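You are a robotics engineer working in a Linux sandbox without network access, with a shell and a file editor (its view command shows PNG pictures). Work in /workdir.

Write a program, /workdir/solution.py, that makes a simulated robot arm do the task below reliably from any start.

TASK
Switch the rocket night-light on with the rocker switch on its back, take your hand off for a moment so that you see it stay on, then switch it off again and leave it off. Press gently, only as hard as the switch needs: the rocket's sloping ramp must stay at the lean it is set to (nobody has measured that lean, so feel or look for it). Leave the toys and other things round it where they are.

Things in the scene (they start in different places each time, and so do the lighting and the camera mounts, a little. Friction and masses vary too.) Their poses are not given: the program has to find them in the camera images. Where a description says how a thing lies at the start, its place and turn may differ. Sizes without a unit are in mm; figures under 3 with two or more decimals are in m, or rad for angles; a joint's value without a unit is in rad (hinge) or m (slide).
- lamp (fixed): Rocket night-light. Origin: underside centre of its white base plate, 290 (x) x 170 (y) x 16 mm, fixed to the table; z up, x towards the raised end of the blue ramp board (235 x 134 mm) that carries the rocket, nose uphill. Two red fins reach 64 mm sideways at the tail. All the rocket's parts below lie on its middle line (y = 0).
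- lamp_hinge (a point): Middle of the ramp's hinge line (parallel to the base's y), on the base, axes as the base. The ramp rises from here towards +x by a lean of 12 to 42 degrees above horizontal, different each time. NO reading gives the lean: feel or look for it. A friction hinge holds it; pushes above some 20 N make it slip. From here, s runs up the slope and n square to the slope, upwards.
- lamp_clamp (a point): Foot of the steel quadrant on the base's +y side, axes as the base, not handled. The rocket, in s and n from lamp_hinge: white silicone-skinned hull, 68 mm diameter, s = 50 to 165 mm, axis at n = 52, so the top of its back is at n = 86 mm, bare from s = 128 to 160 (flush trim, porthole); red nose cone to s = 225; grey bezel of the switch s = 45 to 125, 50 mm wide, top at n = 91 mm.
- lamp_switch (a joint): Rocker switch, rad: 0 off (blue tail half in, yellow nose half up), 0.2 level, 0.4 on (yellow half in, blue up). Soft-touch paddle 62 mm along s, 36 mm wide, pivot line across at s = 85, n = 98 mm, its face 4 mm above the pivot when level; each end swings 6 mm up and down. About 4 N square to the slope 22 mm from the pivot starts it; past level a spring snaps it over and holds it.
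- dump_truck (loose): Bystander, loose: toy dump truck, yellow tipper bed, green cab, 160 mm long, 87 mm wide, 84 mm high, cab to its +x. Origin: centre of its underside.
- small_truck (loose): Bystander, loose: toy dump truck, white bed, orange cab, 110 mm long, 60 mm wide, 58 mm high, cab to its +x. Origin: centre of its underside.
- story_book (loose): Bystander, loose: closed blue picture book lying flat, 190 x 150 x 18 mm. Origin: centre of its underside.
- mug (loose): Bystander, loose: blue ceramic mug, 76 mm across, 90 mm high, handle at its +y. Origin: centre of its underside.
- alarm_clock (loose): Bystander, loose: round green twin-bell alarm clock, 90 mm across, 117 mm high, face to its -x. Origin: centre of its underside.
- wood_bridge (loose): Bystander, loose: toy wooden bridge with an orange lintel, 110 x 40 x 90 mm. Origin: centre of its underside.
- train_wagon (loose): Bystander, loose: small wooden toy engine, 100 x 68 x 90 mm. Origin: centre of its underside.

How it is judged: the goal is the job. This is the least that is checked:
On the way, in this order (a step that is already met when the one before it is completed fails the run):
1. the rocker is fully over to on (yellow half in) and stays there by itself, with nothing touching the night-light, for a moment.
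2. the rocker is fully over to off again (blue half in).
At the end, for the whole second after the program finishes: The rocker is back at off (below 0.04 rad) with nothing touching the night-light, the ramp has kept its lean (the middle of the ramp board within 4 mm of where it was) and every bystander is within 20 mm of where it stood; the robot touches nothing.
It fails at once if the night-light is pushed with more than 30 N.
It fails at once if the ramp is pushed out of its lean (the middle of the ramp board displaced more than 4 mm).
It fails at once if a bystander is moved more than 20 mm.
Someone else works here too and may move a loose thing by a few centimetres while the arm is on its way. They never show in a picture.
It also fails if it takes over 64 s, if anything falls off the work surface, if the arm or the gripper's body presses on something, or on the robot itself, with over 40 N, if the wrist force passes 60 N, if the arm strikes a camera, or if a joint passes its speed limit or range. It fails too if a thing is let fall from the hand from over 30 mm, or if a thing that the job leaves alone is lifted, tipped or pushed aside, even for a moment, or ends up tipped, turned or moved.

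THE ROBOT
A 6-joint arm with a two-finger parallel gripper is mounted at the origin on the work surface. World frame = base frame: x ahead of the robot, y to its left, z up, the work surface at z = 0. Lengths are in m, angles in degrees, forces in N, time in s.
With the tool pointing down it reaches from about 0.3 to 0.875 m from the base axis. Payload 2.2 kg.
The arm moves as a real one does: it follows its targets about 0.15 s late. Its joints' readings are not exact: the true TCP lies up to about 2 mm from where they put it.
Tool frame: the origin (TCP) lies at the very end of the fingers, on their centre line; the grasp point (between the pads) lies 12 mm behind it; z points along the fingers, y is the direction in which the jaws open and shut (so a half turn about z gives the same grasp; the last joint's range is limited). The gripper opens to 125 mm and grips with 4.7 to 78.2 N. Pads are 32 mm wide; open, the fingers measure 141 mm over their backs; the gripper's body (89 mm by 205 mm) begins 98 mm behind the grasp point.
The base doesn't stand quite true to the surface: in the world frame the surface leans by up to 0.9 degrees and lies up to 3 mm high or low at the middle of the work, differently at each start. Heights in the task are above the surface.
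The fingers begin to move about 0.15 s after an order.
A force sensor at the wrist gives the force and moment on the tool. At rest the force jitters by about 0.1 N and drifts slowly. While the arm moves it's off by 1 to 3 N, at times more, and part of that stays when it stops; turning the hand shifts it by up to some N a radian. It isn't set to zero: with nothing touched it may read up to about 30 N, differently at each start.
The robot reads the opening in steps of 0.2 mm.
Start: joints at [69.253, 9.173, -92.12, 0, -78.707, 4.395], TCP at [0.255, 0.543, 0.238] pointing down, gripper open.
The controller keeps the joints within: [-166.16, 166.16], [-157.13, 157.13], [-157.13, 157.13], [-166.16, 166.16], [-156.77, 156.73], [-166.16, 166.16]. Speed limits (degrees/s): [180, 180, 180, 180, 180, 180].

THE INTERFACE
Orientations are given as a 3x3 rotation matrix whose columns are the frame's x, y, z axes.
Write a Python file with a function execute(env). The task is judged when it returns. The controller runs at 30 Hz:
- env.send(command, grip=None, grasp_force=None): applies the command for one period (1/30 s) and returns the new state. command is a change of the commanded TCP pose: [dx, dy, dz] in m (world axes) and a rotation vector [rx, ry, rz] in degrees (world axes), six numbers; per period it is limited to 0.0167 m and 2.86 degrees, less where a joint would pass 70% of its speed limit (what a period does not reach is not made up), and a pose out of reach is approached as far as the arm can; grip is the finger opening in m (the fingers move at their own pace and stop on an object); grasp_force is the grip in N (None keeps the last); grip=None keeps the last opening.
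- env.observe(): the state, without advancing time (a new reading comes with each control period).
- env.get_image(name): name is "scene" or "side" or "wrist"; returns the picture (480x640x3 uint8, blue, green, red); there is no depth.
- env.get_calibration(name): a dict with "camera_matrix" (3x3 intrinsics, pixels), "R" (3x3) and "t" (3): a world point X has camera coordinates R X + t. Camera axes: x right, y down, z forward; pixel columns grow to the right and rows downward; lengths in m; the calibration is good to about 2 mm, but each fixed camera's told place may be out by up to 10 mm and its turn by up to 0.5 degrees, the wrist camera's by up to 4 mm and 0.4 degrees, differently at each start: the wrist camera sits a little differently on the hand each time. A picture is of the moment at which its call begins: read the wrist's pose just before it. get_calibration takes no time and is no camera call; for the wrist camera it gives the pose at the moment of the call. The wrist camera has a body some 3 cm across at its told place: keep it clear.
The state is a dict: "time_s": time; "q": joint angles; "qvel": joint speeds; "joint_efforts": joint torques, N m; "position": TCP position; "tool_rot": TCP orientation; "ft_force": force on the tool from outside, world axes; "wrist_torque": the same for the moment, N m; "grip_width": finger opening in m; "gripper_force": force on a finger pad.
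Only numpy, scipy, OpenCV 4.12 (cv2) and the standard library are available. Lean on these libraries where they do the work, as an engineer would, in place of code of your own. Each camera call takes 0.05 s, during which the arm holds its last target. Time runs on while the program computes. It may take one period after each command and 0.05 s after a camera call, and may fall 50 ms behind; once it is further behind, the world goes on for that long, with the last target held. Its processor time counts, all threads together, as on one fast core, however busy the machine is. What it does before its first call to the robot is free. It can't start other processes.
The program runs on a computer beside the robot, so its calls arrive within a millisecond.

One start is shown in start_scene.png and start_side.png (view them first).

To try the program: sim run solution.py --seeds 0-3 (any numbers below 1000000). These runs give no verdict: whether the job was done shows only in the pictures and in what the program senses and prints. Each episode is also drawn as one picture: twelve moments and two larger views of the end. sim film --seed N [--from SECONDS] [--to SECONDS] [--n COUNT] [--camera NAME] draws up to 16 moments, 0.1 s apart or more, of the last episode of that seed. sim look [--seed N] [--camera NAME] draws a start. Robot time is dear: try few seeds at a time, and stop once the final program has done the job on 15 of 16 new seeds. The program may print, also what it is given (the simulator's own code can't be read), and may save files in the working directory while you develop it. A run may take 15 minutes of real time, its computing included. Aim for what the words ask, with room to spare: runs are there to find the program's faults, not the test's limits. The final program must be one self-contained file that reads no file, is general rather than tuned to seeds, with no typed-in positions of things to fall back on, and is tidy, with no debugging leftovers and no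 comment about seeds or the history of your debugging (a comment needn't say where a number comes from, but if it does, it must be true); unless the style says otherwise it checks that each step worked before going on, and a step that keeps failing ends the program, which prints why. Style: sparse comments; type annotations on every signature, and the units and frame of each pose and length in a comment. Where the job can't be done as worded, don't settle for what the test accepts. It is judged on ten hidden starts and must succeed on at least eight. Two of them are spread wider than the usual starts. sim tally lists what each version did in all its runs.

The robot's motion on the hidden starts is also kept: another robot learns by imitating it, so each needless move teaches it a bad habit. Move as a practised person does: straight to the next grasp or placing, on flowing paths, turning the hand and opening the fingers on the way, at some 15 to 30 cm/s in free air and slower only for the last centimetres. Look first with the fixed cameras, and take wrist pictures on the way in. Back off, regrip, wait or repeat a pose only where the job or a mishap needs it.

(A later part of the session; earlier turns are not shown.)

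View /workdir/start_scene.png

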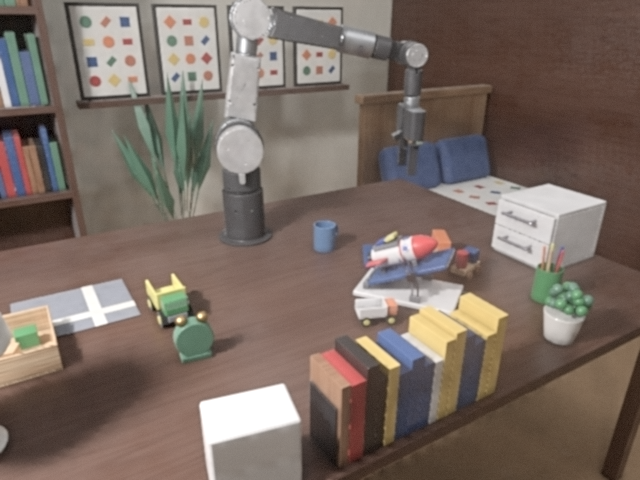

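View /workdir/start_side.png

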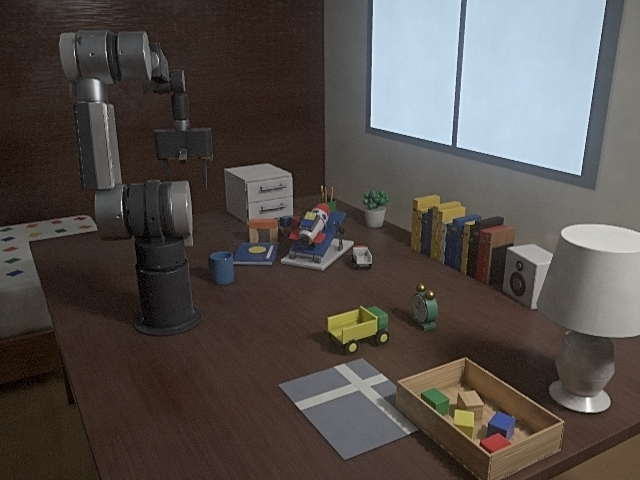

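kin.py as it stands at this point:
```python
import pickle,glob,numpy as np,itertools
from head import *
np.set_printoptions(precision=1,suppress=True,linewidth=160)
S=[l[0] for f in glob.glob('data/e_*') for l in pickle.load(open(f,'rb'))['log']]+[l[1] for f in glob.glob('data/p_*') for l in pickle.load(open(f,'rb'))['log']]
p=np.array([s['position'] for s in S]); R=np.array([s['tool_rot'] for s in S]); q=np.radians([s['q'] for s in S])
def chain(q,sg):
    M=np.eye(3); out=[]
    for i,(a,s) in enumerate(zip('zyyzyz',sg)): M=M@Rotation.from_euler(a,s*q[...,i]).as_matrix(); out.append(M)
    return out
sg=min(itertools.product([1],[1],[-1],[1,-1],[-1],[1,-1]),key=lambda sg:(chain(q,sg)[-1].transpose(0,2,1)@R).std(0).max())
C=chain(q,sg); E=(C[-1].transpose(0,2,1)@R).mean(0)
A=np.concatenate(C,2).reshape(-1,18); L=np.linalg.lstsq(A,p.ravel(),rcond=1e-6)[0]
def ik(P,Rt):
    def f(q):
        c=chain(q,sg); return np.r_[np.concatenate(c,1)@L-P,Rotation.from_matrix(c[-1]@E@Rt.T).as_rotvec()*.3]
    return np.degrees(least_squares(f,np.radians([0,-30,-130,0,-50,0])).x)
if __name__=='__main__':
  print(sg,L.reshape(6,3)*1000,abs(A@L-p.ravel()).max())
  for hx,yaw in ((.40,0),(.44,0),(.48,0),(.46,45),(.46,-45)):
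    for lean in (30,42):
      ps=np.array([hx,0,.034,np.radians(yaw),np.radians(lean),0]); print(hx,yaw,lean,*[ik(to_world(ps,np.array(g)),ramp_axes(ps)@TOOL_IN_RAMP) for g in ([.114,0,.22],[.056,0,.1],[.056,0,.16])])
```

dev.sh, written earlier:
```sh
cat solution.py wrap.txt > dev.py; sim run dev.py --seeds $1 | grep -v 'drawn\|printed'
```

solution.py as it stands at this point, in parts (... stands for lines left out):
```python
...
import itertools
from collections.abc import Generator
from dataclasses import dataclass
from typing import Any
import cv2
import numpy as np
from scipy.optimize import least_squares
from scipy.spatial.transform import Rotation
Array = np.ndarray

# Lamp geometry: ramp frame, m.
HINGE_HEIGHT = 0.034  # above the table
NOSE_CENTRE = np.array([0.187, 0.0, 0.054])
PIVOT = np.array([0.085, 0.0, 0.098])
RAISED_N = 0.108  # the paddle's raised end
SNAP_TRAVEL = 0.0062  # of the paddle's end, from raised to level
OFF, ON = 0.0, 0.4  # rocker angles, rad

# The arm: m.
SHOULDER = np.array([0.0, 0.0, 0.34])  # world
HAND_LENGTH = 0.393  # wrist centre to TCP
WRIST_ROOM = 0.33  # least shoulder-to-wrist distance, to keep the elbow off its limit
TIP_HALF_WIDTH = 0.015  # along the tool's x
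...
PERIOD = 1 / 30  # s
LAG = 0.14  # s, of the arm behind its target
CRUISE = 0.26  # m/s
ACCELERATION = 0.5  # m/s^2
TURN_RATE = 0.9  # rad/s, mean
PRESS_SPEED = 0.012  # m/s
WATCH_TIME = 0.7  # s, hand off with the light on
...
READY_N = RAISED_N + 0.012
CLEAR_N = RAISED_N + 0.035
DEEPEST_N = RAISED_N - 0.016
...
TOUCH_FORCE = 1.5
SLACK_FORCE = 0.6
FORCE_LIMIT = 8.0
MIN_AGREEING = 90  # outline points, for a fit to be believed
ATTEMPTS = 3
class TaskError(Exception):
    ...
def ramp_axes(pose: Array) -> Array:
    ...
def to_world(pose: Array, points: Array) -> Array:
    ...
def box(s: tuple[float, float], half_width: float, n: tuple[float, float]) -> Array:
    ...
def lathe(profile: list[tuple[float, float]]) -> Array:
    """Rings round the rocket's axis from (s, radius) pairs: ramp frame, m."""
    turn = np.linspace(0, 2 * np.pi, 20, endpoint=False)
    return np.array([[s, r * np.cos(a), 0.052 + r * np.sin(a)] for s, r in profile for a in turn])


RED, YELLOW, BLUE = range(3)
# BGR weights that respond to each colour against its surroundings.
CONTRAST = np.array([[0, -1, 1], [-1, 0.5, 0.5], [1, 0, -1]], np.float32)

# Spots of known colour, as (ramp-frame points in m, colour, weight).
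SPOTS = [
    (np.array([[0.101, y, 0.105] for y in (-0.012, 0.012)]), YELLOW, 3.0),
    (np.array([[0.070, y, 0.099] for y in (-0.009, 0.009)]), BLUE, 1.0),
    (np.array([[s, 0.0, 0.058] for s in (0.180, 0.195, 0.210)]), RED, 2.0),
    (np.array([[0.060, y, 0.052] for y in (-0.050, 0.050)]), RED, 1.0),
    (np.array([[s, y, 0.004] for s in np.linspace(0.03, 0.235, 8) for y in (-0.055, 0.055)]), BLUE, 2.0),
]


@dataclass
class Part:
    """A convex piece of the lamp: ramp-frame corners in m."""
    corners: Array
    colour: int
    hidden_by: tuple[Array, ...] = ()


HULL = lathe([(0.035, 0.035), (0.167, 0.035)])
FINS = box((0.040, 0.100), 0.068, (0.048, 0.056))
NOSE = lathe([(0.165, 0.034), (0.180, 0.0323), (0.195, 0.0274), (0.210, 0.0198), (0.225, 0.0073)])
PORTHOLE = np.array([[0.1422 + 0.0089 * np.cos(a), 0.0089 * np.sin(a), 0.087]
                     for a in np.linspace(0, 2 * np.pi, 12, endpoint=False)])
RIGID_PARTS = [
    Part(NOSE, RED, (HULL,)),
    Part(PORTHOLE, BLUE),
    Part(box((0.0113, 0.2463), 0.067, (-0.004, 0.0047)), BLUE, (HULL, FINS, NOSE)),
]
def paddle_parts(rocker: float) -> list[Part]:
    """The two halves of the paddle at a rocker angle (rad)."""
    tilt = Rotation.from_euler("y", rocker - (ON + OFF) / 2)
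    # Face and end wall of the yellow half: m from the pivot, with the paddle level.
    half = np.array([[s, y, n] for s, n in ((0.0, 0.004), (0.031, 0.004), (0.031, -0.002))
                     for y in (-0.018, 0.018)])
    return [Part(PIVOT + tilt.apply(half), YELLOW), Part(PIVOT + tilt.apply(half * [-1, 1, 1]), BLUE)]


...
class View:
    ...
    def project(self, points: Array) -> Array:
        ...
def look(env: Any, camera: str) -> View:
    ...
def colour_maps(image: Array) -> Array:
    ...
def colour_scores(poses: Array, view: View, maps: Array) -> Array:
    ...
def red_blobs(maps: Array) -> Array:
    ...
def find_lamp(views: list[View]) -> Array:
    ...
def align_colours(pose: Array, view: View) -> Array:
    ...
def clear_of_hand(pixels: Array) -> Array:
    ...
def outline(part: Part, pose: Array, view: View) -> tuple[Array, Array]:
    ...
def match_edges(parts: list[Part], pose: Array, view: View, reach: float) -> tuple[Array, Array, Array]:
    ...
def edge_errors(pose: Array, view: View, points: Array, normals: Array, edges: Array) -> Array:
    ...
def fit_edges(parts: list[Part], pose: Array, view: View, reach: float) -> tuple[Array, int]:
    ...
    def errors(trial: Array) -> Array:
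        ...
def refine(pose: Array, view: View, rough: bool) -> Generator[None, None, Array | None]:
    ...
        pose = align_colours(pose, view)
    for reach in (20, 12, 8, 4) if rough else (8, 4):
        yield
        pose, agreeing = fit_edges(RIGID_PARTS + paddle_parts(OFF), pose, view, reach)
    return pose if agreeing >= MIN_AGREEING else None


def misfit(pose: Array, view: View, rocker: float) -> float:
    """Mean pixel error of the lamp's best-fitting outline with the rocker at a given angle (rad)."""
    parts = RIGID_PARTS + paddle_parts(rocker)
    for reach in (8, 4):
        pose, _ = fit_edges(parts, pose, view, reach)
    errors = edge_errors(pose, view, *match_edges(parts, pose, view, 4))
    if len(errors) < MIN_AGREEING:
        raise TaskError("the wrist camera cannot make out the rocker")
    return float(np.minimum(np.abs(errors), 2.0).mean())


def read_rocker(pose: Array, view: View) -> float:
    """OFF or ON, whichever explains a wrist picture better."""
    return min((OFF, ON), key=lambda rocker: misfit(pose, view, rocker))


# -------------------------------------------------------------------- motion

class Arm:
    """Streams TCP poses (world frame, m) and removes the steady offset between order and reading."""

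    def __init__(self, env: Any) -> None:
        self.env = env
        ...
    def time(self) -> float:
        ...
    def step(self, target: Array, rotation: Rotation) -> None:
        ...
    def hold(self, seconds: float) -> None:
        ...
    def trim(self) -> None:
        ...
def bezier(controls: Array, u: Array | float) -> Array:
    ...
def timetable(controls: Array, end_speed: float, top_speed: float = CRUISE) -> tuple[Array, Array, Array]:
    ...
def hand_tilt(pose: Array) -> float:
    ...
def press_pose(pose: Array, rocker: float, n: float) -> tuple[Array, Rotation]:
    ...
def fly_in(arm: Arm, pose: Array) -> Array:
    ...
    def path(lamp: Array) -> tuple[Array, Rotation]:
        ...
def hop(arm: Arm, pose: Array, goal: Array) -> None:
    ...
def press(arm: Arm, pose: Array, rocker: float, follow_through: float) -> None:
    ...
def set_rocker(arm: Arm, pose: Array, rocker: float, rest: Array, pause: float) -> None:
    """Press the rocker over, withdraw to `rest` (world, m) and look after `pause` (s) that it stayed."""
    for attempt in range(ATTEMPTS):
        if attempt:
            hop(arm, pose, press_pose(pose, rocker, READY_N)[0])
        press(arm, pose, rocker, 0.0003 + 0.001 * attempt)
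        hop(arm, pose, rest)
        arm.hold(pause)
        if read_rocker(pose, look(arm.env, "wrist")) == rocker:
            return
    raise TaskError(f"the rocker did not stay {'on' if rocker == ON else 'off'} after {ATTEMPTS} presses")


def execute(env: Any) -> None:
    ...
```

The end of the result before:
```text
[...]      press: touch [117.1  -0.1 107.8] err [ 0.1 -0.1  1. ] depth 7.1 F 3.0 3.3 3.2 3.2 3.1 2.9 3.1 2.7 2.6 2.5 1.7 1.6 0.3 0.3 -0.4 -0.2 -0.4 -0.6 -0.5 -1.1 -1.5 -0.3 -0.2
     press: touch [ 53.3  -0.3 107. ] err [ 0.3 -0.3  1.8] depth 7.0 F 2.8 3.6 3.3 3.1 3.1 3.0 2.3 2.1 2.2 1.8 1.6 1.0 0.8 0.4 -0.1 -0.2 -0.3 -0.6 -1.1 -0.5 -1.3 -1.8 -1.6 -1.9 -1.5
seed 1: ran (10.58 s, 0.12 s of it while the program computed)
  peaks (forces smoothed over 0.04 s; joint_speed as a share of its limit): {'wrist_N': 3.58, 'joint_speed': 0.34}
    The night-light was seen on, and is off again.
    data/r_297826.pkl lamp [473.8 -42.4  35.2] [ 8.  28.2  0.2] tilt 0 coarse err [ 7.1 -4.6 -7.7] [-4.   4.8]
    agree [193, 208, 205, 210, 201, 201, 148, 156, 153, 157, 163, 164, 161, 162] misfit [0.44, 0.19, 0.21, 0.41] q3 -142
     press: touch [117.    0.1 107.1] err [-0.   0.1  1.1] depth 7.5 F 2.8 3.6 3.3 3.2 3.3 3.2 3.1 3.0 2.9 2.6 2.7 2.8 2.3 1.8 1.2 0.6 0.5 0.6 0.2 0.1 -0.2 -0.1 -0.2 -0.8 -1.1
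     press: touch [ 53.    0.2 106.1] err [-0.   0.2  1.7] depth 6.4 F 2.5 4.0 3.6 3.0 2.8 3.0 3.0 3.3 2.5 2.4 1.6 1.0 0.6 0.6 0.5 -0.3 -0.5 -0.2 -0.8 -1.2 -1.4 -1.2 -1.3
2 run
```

```bash
cd /workdir; cat > t4.py <<'E'
import pickle,glob,numpy as np
from solution import *
np.set_printoptions(precision=1,suppress=True,linewidth=250)
cases=[]
for f in sorted(glob.glob('data/p_*')):
    d=pickle.load(open(f,'rb')); cases+=[(d['pose'],View(*d['shots'][i]),a) for i,a in ((2,ON),(3,OFF))]
for f in sorted(glob.glob('data/r_*')):
    d=pickle.load(open(f,'rb')); x=[e[3] for e in d['ev'] if e[0]=='fly_in'][0]; cases+=[(x,View(*d['shots'][i][1:]),a) for i,a in ((-2,ON),(-1,OFF))]
if __name__=='__main__':
  rows=[]
  for x0,v,a in cases[1::2]:
    row=[]
    for h in (OFF,ON):
        x=x0; parts=RIGID_PARTS+paddle_parts(h)
        for r in (8,4): x,_=fit_edges(parts,x,v,r)
        im=cv2.resize(v.image[:300,230:380],None,fx=3,fy=3,interpolation=cv2.INTER_CUBIC)
        p,n,e=match_edges(parts,x,v,4); u=v.project(to_world(x,p))
        for a_,b_ in zip(u,e):
            A=((a_-[230,0]+.5)*3).astype(int); cv2.line(im,tuple(A),tuple((A+(b_-a_)*15).astype(int)),(0,255,0),2)
        row.append(im)
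    rows.append(np.vstack(row))
  cv2.imwrite('/tmp/m.png',np.hstack(rows))
E
python3 t4.py
```

View /tmp/m.png

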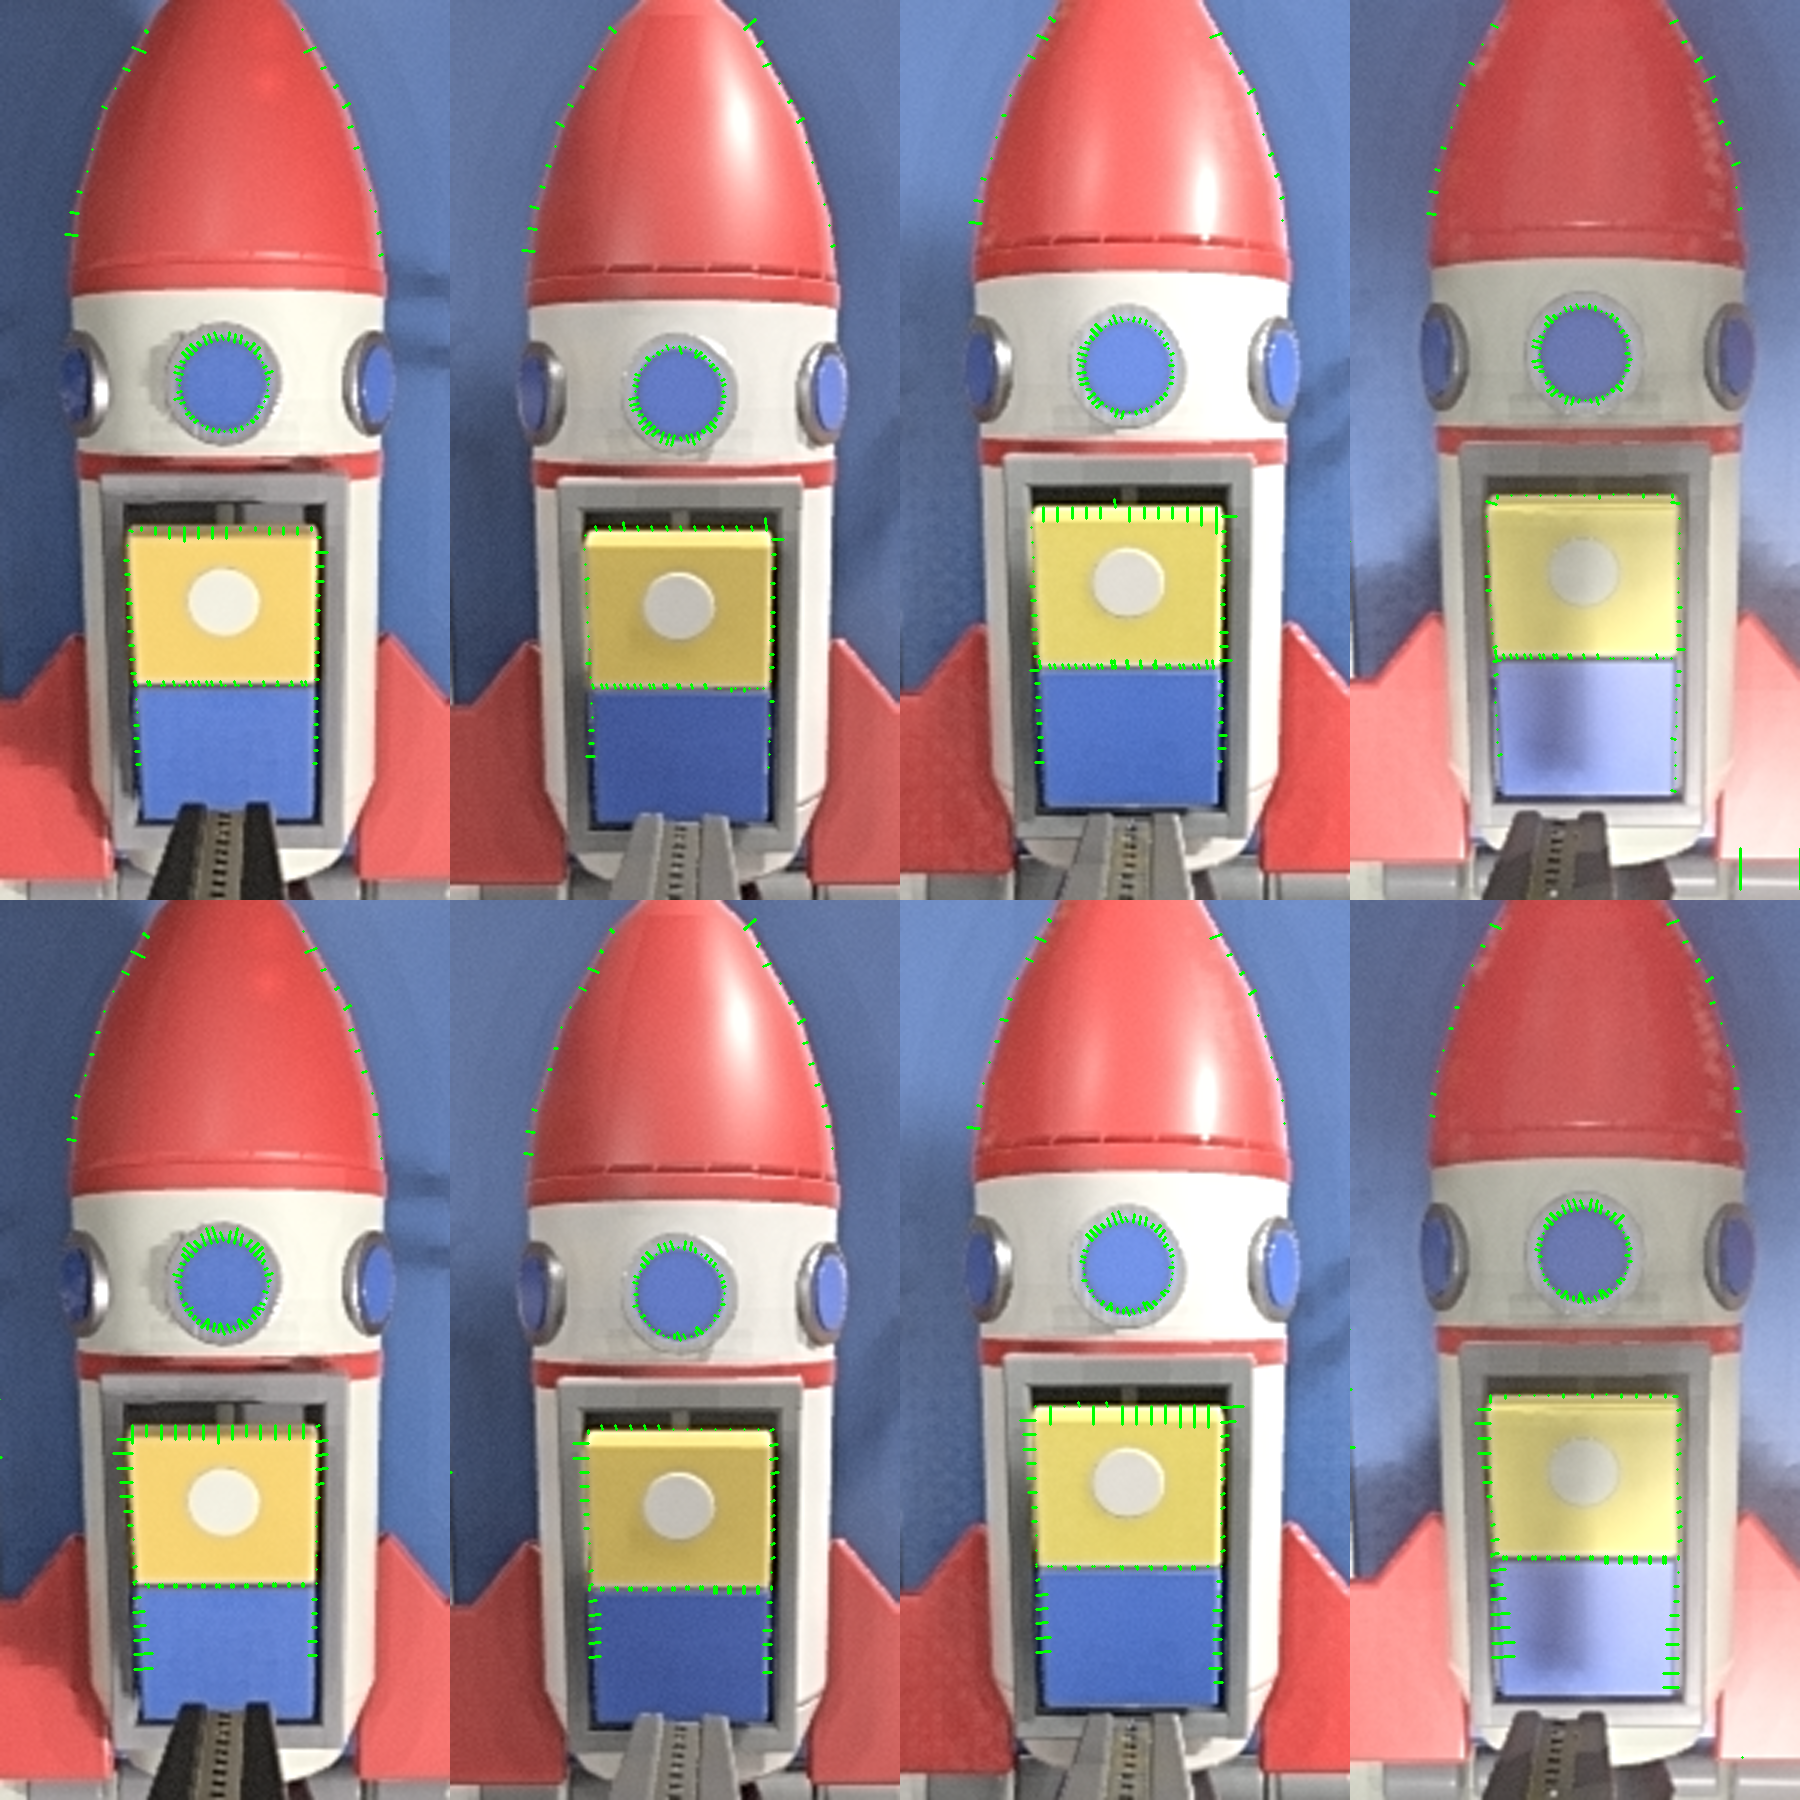

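```bash
cd /workdir; cat > t5.py <<'E'
from t4 import *
import solution as S
np.set_printoptions(precision=2)
def mis(pose,view,rocker,mode):
    parts=RIGID_PARTS+paddle_parts(rocker)
    for reach in (8,4):
        m=match_edges(parts if mode!=2 else RIGID_PARTS,pose,view,reach)
        if mode==0: pose,_=fit_edges(parts,pose,view,reach)
        else: pose=np.r_[least_squares(lambda p:edge_errors(np.r_[p,pose[3:]],view,*m),pose[:3],loss='cauchy',f_scale=reach/4,max_nfev=6).x,pose[3:]]
    e=edge_errors(pose,view,*match_edges(parts if mode!=2 else parts[-2:],pose,view,4)); return np.minimum(abs(e),2).mean()
for r in (.0088,.009):
  RIGID_PARTS[1].corners=np.array([[0.1422 + r * np.cos(a), r * np.sin(a), 0.087] for a in np.linspace(0, 2 * np.pi, 24, endpoint=False)])
  for mode in (0,1,2):
    print(r,mode); print(np.array([[mis(x,v,h,mode) for h in (a,.4-a)] for x,v,a in cases]).T)
E
python3 t5.py
```

```text
0.0088 0
[[0.15 0.23 0.19 0.23 0.18 0.3  0.16 0.19]
 [0.43 0.47 0.44 0.32 0.54 0.4  0.43 0.41]]
0.0088 1
[[0.23 0.29 0.22 0.27 0.2  0.31 0.2  0.2 ]
 [0.44 0.49 0.53 0.35 0.53 0.42 0.49 0.45]]
0.0088 2
[[0.34 0.43 0.31 0.6  0.37 0.61 0.26 0.34]
 [1.23 1.16 1.24 0.82 1.19 0.83 1.15 1.01]]
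0.009 0
[[0.13 0.2  0.15 0.25 0.16 0.27 0.09 0.12]
 [0.4  0.5  0.42 0.35 0.5  0.43 0.41 0.42]]
0.009 1
[[0.2  0.26 0.18 0.26 0.18 0.3  0.17 0.19]
 [0.43 0.51 0.51 0.37 0.53 0.45 0.45 0.46]]
0.009 2
[[0.39 0.38 0.21 0.51 0.26 0.54 0.27 0.28]
 [1.19 1.21 1.21 0.86 1.17 0.92 1.11 1.06]]
```

```bash
cd /workdir; cat > t5.py <<'E'
from t4 import *
from scipy.stats import theilslopes
np.set_printoptions(precision=2)
RIGID_PARTS[1].corners=np.array([[0.1422 + .009 * np.cos(a), .009 * np.sin(a), 0.087] for a in np.linspace(0, 2 * np.pi, 24, endpoint=False)])
def ang(pose,view):
    for reach in (8,4): pose,_=fit_edges(RIGID_PARTS+paddle_parts(.2),pose,view,reach)
    p,n,e=match_edges(paddle_parts(.2),pose,view,4)
    k=(abs(p[:,1])>.0179)&(abs(n[:,0])>.9); p,n,e=p[k],n[k],e[k]
    r=least_squares(lambda z:edge_errors(pose,view,PIVOT+Rotation.from_euler('y',z[0]-.2).apply(p-PIVOT),n,e)+z[1]+z[2]*np.sign(p[:,1]),[.2,0,0],loss='cauchy',f_scale=.5)
    return r.x[0],k.sum()
print(np.array([(a,*ang(x,v)) for x,v,a in cases]).T)
E
python3 t5.py
```

```text
[[ 0.4   0.    0.4   0.    0.4   0.    0.4   0.  ]
 [ 0.32  0.03  0.35  0.07  0.33  0.07  0.33  0.02]
 [31.   33.   31.   35.   38.   37.   37.   39.  ]]
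```

```bash
cd /workdir; python3 - <<'E'
s=open('solution.py').read()
def rep(a,b):
    global s
    assert s.count(a)==1,a
    s=s.replace(a,b)
a=s.index("def misfit"); b=s.index("# -------------------------------------------------------------------- motion")
s=s[:a]+'''def rocker_angle(pose: Array, view: View) -> float:
    """The rocker's angle (rad) in a wrist picture, from how its long sides taper in perspective."""
    paddle = paddle_parts(LEVEL)
    for reach in (8, 4):
        pose, _ = fit_edges(RIGID_PARTS + paddle, pose, view, reach)
    points, normals, edges = match_edges(paddle, pose, view, 4)
    sides = np.isclose(np.abs(points[:, 1]), PADDLE_HALF_WIDTH) & (np.abs(normals[:, 0]) > 0.9)
    if sides.sum() < 10:
        raise TaskError("the wrist camera cannot make out the rocker")
    points, normals, edges = points[sides], normals[sides], edges[sides]

    def errors(trial: Array) -> Array:
        angle, left_bias, right_bias = trial
        rocked = PIVOT + Rotation.from_euler("y", angle - LEVEL).apply(points - PIVOT)
        return edge_errors(pose, view, rocked, normals, edges) + np.where(points[:, 1] > 0, left_bias, right_bias)

    return float(least_squares(errors, [LEVEL, 0.0, 0.0], loss="cauchy", f_scale=0.5).x[0])


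'''+s[b:]
rep("OFF, ON = 0.0, 0.4 ","PADDLE_HALF_WIDTH = 0.018\nOFF, LEVEL, ON = 0.0, 0.2, 0.4 ")
rep("rocker - (ON + OFF) / 2","rocker - LEVEL")
rep("for y in (-0.018, 0.018)","for y in (-PADDLE_HALF_WIDTH, PADDLE_HALF_WIDTH)")
rep("0.1422 + 0.0089 * np.cos(a), 0.0089 * np.sin(a)","0.1422 + 0.009 * np.cos(a), 0.009 * np.sin(a)")
rep("2 * np.pi, 12,","2 * np.pi, 24,")
rep('''read_rocker(pose, look(arm.env, "wrist")) == rocker''','''(rocker_angle(pose, look(arm.env, "wrist")) > LEVEL) == (rocker == ON)''')
rep("0.0003 + 0.001 * attempt","0.0007 + 0.001 * attempt")
open('solution.py','w').write(s)
w=open('wrap.txt').read().replace("'misfit','read_rocker'","'rocker_angle'").replace("'misfit',[round(e[3],2) for e in E('misfit')]","'angles',[round(e[3],2) for e in E('rocker_angle')]")
open('wrap.txt','w').write(w)
E
for s in 18 24 15 21; do bash dev.sh $s; done
```

```text
seed 18: ran (10.22 s, 0.18 s of it while the program computed)
  peaks (forces smoothed over 0.04 s; joint_speed as a share of its limit): {'wrist_N': 3.73, 'joint_speed': 0.31}
    The night-light was seen on, and is off again.
    data/r_284869.pkl lamp [566.7 112.5  37.2] [-5.8 41.4  0.4] tilt 0 coarse err [ 5.5 19.8  4.5] [-6.2  0.6]
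    agree [179, 200, 202, 205, 195, 202, 142, 155, 97, 158] angles [0.33, 0.06] q3 -149
     press: touch [117.3   0.1 107. ] err [0.3 0.1 1.4] depth 7.3 F 2.2 2.5 2.7 2.6 2.7 2.6 2.9 2.3 2.5 2.2 2.1 1.3 0.9 -0.0 -0.4 -0.4 -0.3 -0.5 -0.5 -0.2 -0.4 -1.3 -1.4 -1.2 -0.6
     press: touch [ 53.2   0.1 106.7] err [0.3 0.1 1.8] depth 7.0 F 3.6 3.7 3.3 3.1 2.9 2.9 2.7 2.7 2.0 1.9 1.4 1.1 0.8 0.3 0.3 0.1 0.2 0.1 -0.4 -0.2 -0.8 -1.0 -0.7 -0.8 -1.1
1 run
seed 24: ran (9.73 s, 0.1 s of it while the program computed)
  peaks (forces smoothed over 0.04 s; joint_speed as a share of its limit): {'wrist_N': 4.64, 'joint_speed': 0.38}
    The night-light was seen on, and is off again.
    data/r_287396.pkl lamp [513.3  45.4  34.9] [ 8.  29.4  0.6] tilt 0 coarse err [-2.6  0.  -9.3] [-8.   6.6]
    agree [120, 191, 202, 203, 201, 203, 155, 155, 160, 159] angles [0.32, 0.06] q3 -141
     press: touch [117.8   0.1 110.9] err [0.8 0.1 0.9] depth 7.8 F 2.5 2.8 2.4 2.6 3.0 2.9 2.9 2.4 2.5 2.3 2.2 1.8 0.9 -0.0 -0.5 -0.7 -0.3 -0.3 -0.3 -0.3 -0.8 -1.8 -0.9 -0.4 -0.8
     press: touch [ 52.7   0.1 110.7] err [-0.3  0.1  1.5] depth 7.8 F 2.2 3.7 4.1 3.2 3.5 3.7 3.2 2.9 2.2 2.1 2.1 1.8 1.4 1.1 1.0 0.6 0.2 0.2 0.2 0.0 -0.3 -0.5 -0.6 -0.9 -1.1 -0.6 -0.5 -0.4
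1 run
seed 15: ran (11.32 s, 0.16 s of it while the program computed)
  peaks (forces smoothed over 0.04 s; joint_speed as a share of its limit): {'wrist_N': 3.77, 'joint_speed': 0.33}
    The night-light was seen on, and is off again.
    data/r_309808.pkl lamp [590.6 232.   42.5] [-33.3  28.5  -0.4] tilt 0 coarse err [ -9.9 -20.   -8.3] [9.3 1.5]
    agree [112, 130, 136, 156, 98, 186, 130, 161, 96, 146] angles [0.32, 0.05] q3 -112
     press: touch [117.   -0.  100.5] err [ 0.  -0.   1.7] depth 8.0 F 2.7 3.1 3.2 2.6 2.9 2.6 2.8 2.3 2.4 2.3 2.4 1.9 1.9 0.9 0.4 0.1 -0.1 -0.2 0.1 0.1 -0.1 0.2 -0.4 -0.5 -1.3 -1.2
     press: touch [ 53.    0.  100.2] err [0.  0.  1.8] depth 7.4 F 2.5 3.5 4.0 3.6 2.9 3.4 3.4 3.2 2.7 2.3 1.5 1.2 0.8 0.3 0.2 0.2 -0.0 -0.1 -0.3 -0.5 -0.5 -0.6 -1.0 -1.9 -1.5
1 run
seed 21: ran (10.22 s, 0.09 s of it while the program computed)
  peaks (forces smoothed over 0.04 s; joint_speed as a share of its limit): {'wrist_N': 4.13, 'joint_speed': 0.25}
    The night-light was seen on, and is off again.
    data/r_308501.pkl lamp [597.6 145.6  36.3] [-23.5  29.8  -0.7] tilt 0 coarse err [-14.8 -19.5  -2.3] [7.5 0.2]
    agree [172, 174, 179, 179, 202, 199, 154, 157, 164, 163] angles [0.34, 0.06] q3 -123
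     press: touch [116.9  -0.1 107.5] err [-0.1 -0.1  1.1] depth 7.9 F 2.6 3.2 3.2 3.0 3.3 3.1 3.3 3.1 2.7 2.6 2.5 2.3 1.7 1.2 0.2 0.2 0.1 -0.1 -0.1 -0.2 0.1 0.3 -0.8 -0.7 -0.3 -0.0
     press: touch [ 52.9  -0.  106.9] err [-0.1 -0.   1.7] depth 7.3 F 3.2 3.8 3.6 3.3 3.4 3.5 3.4 3.1 2.3 1.7 1.4 1.3 0.8 -0.0 -0.1 -0.1 -0.1 -0.4 -0.8 -0.8 -0.9 -1.4 -2.2 -1.5 -2.0
1 run
```

```bash
cd /workdir; cat > t6.py <<'E'
import pickle,glob,numpy as np,sys
from solution import *
np.set_printoptions(precision=1,suppress=True,linewidth=250)
d=pickle.load(open('data/r_284869.pkl','rb'))
for s,t in d['log'][::14]: print('%.1f'%s['time_s'],s['position']*1000,s['q'],np.linalg.norm(s['position']-HAND_LENGTH*s['tool_rot'][:,2]-SHOULDER).round(3))
d=pickle.load(open('data/r_309808.pkl','rb')); fe=[e[3][0] for e in d['ev'] if e[0]=='fit_edges']
for x in fe: print(x[:3]*1000,np.degrees(x[3:]),to_world(x,PIVOT)*1000)
ims=[]
for (n,m,im),x in zip(d['shots'][2:],(fe[3],fe[5],fe[7],fe[9])):
    v=View(m,im); im=im.copy()
    for p in RIGID_PARTS+paddle_parts(0): cv2.polylines(im,[(cv2.convexHull(v.project(to_world(x,p.corners)).astype(np.float32))*16).astype(np.int32)],True,(0,255,0),1,cv2.LINE_AA,4)
    ims.append(im)
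cv2.imwrite('/tmp/m.png',np.vstack([np.hstack(ims[:2]),np.hstack(ims[2:])]))
E
python3 t6.py
```

View /tmp/m.png

```text
0.3 [252.3 538.6 232.9] [ 69.2   9.2 -92.7   0.1 -78.7   4.4] 0.664
0.8 [267.7 512.5 247.4] [ 68.5   3.6 -97.5  -2.3 -76.7   9.2] 0.637
1.2 [316.3 414.1 278. ] [  65.4  -13.  -111.9  -10.8  -72.6   24.9] 0.553
1.7 [376.7 311.2 298.8] [  62.4  -27.4 -125.   -23.9  -69.3   47.8] 0.475
2.2 [458.1 204.3 293. ] [  52.6  -34.3 -135.6  -36.5  -61.9   66.4] 0.41
2.8 [545.7 115.1 234.5] [  32.6  -30.4 -141.7  -39.8  -40.9   63.4] 0.369
3.2 [577.1 111.2 204.1] [  28.3  -23.3 -140.7  -42.4  -33.4   64.3] 0.379
3.7 [580.5 110.5 199.2] [  27.9  -22.3 -140.6  -42.9  -32.5   64.7] 0.38
4.2 [583.4 109.9 195.4] [  27.5  -21.5 -140.5  -43.5  -31.8   65.2] 0.38
4.6 [587.1 109.8 191.6] [  27.1  -20.6 -140.4  -44.2  -30.9   65.8] 0.382
5.1 [578.2 110.2 198.2] [  28.   -22.7 -141.1  -43.4  -32.5   65.4] 0.376
5.5 [527.7 115.9 172.6] [  32.9  -29.1 -148.4  -46.4  -34.9   71.9] 0.326
6.0 [527.4 115.7 161.9] [  32.7  -28.  -149.   -48.1  -33.6   73.7] 0.323
6.5 [527.3 115.3 161.3] [  32.6  -28.  -149.1  -48.1  -33.6   73.7] 0.323
7.0 [531.2 115.3 157.8] [  32.1  -26.8 -148.8  -48.9  -32.7   74.4] 0.325
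7.5 [535.  115.1 153.9] [  31.6  -25.7 -148.6  -49.9  -31.7   75.2] 0.326
7.9 [538.2 114.7 149.1] [  31.   -24.6 -148.5  -51.   -30.6   76.1] 0.328
8.4 [538.7 114.  151.3] [  31.   -24.8 -148.4  -50.7  -30.9   75.8] 0.328
8.9 [513.8 117.8 180.6] [  35.   -32.5 -149.4  -44.9  -37.8   71.2] 0.319
[589.8 228.1  38.7] [-33.4  29.6  -0.2] [611.2 214.5 165.9]
[587.4 230.2  42.6] [-33.6  28.8  -0.1] [610.3 215.2 169.4]
[587.7 230.3  42.6] [-33.7  28.8   0.1] [610.2 215.1 169.5]
[587.9 230.4  42.6] [-33.7  28.9   0.1] [610.2 215.1 169.5]
[589.6 231.5  42.7] [-33.4  28.7  -0.2] [612.7 216.7 169.5]
[590.6 232.   42.5] [-33.3  28.5  -0.4] [614.3 217.4 169.2]
[591.3 231.9  36.6] [-31.7  27.6   0.3] [616.3 215.6 162.8]
[591.9 232.8  37. ] [-31.9  27.9   0.5] [616.1 216.4 163.4]
[590.8 232.4  41.4] [-32.8  28.4  -0.3] [614.8 217.6 168. ]
[590.4 232.6  41.2] [-32.7  28.5  -0.3] [614.3 218.  167.9]
```

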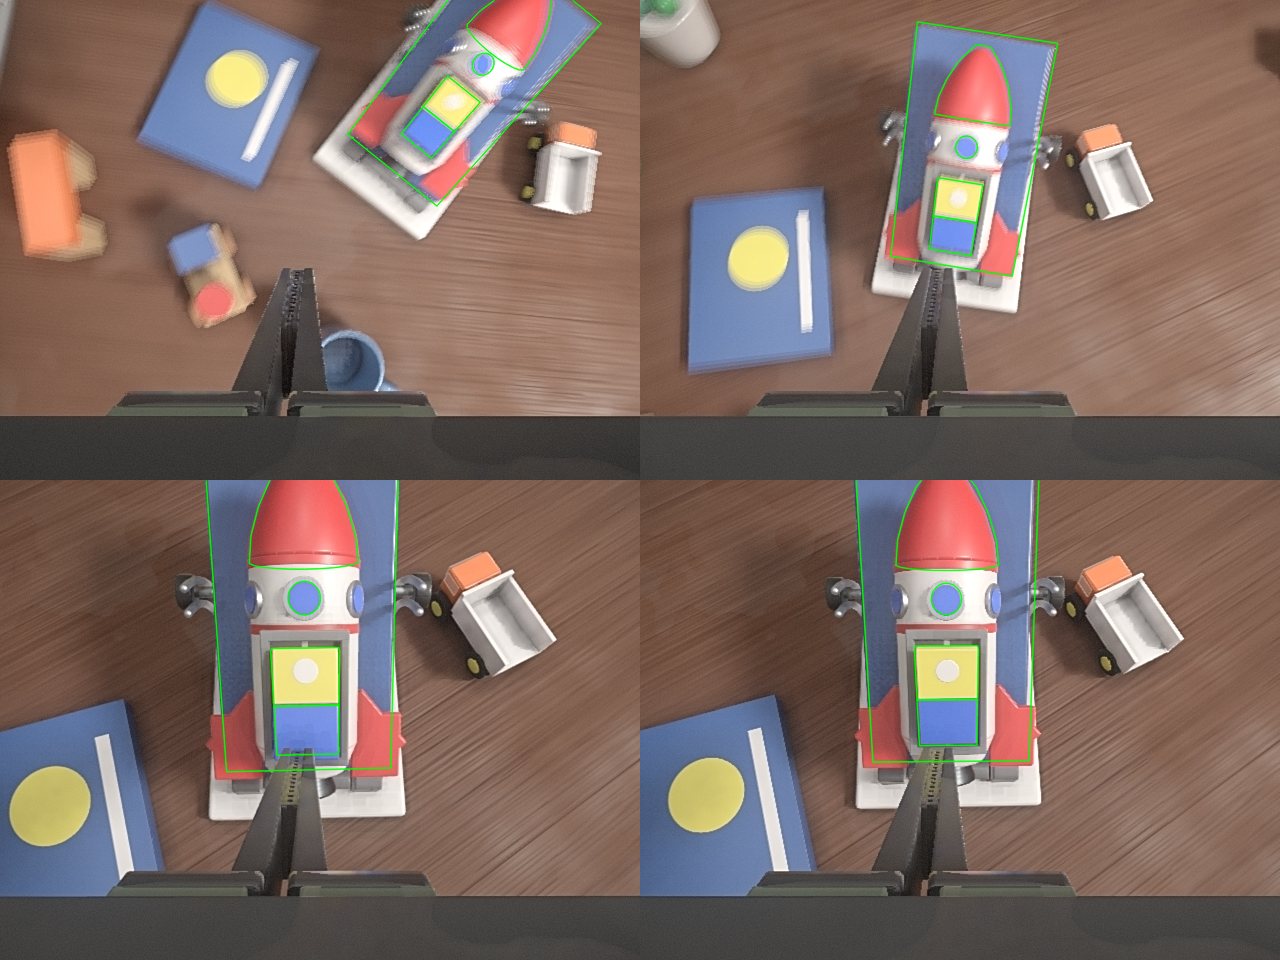

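```bash
cd /workdir; cat > sweep.py <<'E'
import numpy as np,itertools,sys
import kin, solution as S
from solution import *
from multiprocessing import Pool
np.set_printoptions(precision=0,suppress=True,linewidth=200)
def fk(q):
    c=kin.chain(q,kin.sg); return np.concatenate(c,-1)@kin.L,c[-1]@kin.E
def ik(q,P,R):
    for _ in range(3):
        p,r=fk(q+np.vstack([np.zeros(6),np.eye(6)*1e-5])); e=np.c_[p-P,Rotation.from_matrix(r@R.T).as_rotvec()]
        q=q-np.linalg.solve((e[1:]-e[0]).T/1e-5,e[0])
    return q
def run(a):
    x,y,yaw,lean=a; Y=np.radians(yaw); pose=np.array([x-.1165*np.cos(Y),y-.1165*np.sin(Y),.034,Y,np.radians(lean),0])
    q=np.radians([69.253,9.173,-92.12,0,-78.707,4.395]); st,R0=fk(q); R0=Rotation.from_matrix(R0)
    g,R=press_pose(pose,ON,READY_N); ab=g+.22*ramp_axes(pose)[:,2]; c=np.array([st,(2*st+ab)/3,ab,g]); turn=R*R0.inv()
    Ln=timetable(c,.012)[2][0]; T,U,_=timetable(c,.012,min(CRUISE,Ln*TURN_RATE/turn.magnitude())); Q=[]; cl=1
    for t in np.arange(0,T[-1],.1):
        w=min(1,t/(.8*T[-1])); p=bezier(c,np.interp(t,T,U)); q=ik(q,p,(turn**(w*w*(3-2*w))*R0).as_matrix()); Q.append(q)
        l=(p-pose[:3])@ramp_axes(pose)
        if np.linalg.norm(p-g)>.05: cl=min(cl,np.linalg.norm(l-np.clip(l,[0,-.09,0],[.25,.09,.095])))
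    v=np.degrees(abs(np.diff(Q,axis=0)).max()/.1)
    for n in (.1,CLEAR_N): q=ik(q,press_pose(pose,OFF,n)[0],R.as_matrix()); Q.append(q)
    Q=np.degrees(Q); return [*a,np.degrees(hand_tilt(pose)),Q[:,1].min(),Q[:,2].min(),abs(Q[:,3]).max(),Q[:,4].max(),abs(Q[:,5]).max(),v,cl*1000]
r=np.array(Pool(4).map(run,list(itertools.product((.53,.6,.68,.76),(-.2,-.05,.1,.25),(-60,-30,-10,10,30,60),(12,27,42)))))
print('x y yaw lean tilt q2 q3 q4 q5 q6 v clear'); r[:,:2]*=1000
for k,sg in ((4,-1),(5,1),(6,1),(7,-1),(8,-1),(9,-1),(10,-1),(11,1)): print(k); print(r[np.argsort(sg*r[:,k])[:3]])
E
OMP_NUM_THREADS=1 OPENBLAS_NUM_THREADS=1 python3 sweep.py
```

```text
x y yaw lean tilt q2 q3 q4 q5 q6 v clear
4
[[ 530.  -50.  -10.   42.   26.  -50. -144.   11.  -61.   45.   56.   78.]
 [ 530.  100.   10.   42.   25.  -48. -144.    9.  -59.   32.   52.   93.]
 [ 530.  -50.   10.   42.   23.  -58. -143.    8.  -59.   26.   71.   76.]]
5
[[ 530. -200.   10.   42.    6.  -83. -146.   39.  -57.   83.  156.   84.]
 [ 600. -200.   10.   42.    0.  -79. -147.   48.  -50.   87.  121.   74.]
 [ 530.  -50.   30.   42.    4.  -74. -143.   42.  -64.   95.  133.   92.]]
6
[[ 680. -200.  -30.   42.    0.  -44. -148.   54.  -28.   78.   46.   87.]
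 [ 680.  100.  -10.   42.    0.  -36. -148.   56.  -35.   87.   55.   76.]
 [ 600.  250.   10.   42.    8.  -40. -148.   31.  -38.   56.   47.   92.]]
7
[[ 760.  -50.  -30.   42.    0.  -23. -133.   60.  -38.   98.   53.   77.]
 [ 760.  100.  -10.   42.    0.  -28. -139.   60.  -28.   86.   48.   93.]
 [ 760.  250.  -10.   42.    0.  -14. -127.   59.  -39.   98.   63.   96.]]
8
[[ 760.  100.   10.   42.    0.  -42. -140.   17.  -15.   26.   44.   84.]
 [ 760. -200.  -10.   42.    0.  -51. -142.   21.  -16.   31.   47.   80.]
 [ 760.  -50.  -10.   42.    0.  -41. -143.   45.  -17.   57.   40.   82.]]
9
[[ 530.  250.  -60.   42.    0.    5.  -94.   35.  -79.  135.   91.   86.]
 [ 530.  100.  -60.   42.    0.   -3. -113.   38.  -78.  134.   88.   75.]
 [ 600.  250.  -60.   42.    0.    7.  -93.   37.  -78.  130.   87.   83.]]
10
[[ 530. -200.   10.   42.    6.  -83. -146.   39.  -57.   83.  156.   84.]
 [ 530. -200.   30.   42.    0.  -73. -143.   45.  -70.  113.  139.   78.]
 [ 530.  -50.   30.   42.    4.  -74. -143.   42.  -64.   95.  133.   92.]]
11
[[ 530. -200.   60.   42.    0.  -49. -133.   38.  -74.  126.   87.   71.]
 [ 680. -200.   60.   27.    0.  -27. -119.   28.  -77.  105.   50.   74.]
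 [ 680. -200.   60.   12.    0.  -16. -110.   13.  -72.   90.   37.   74.]]
```

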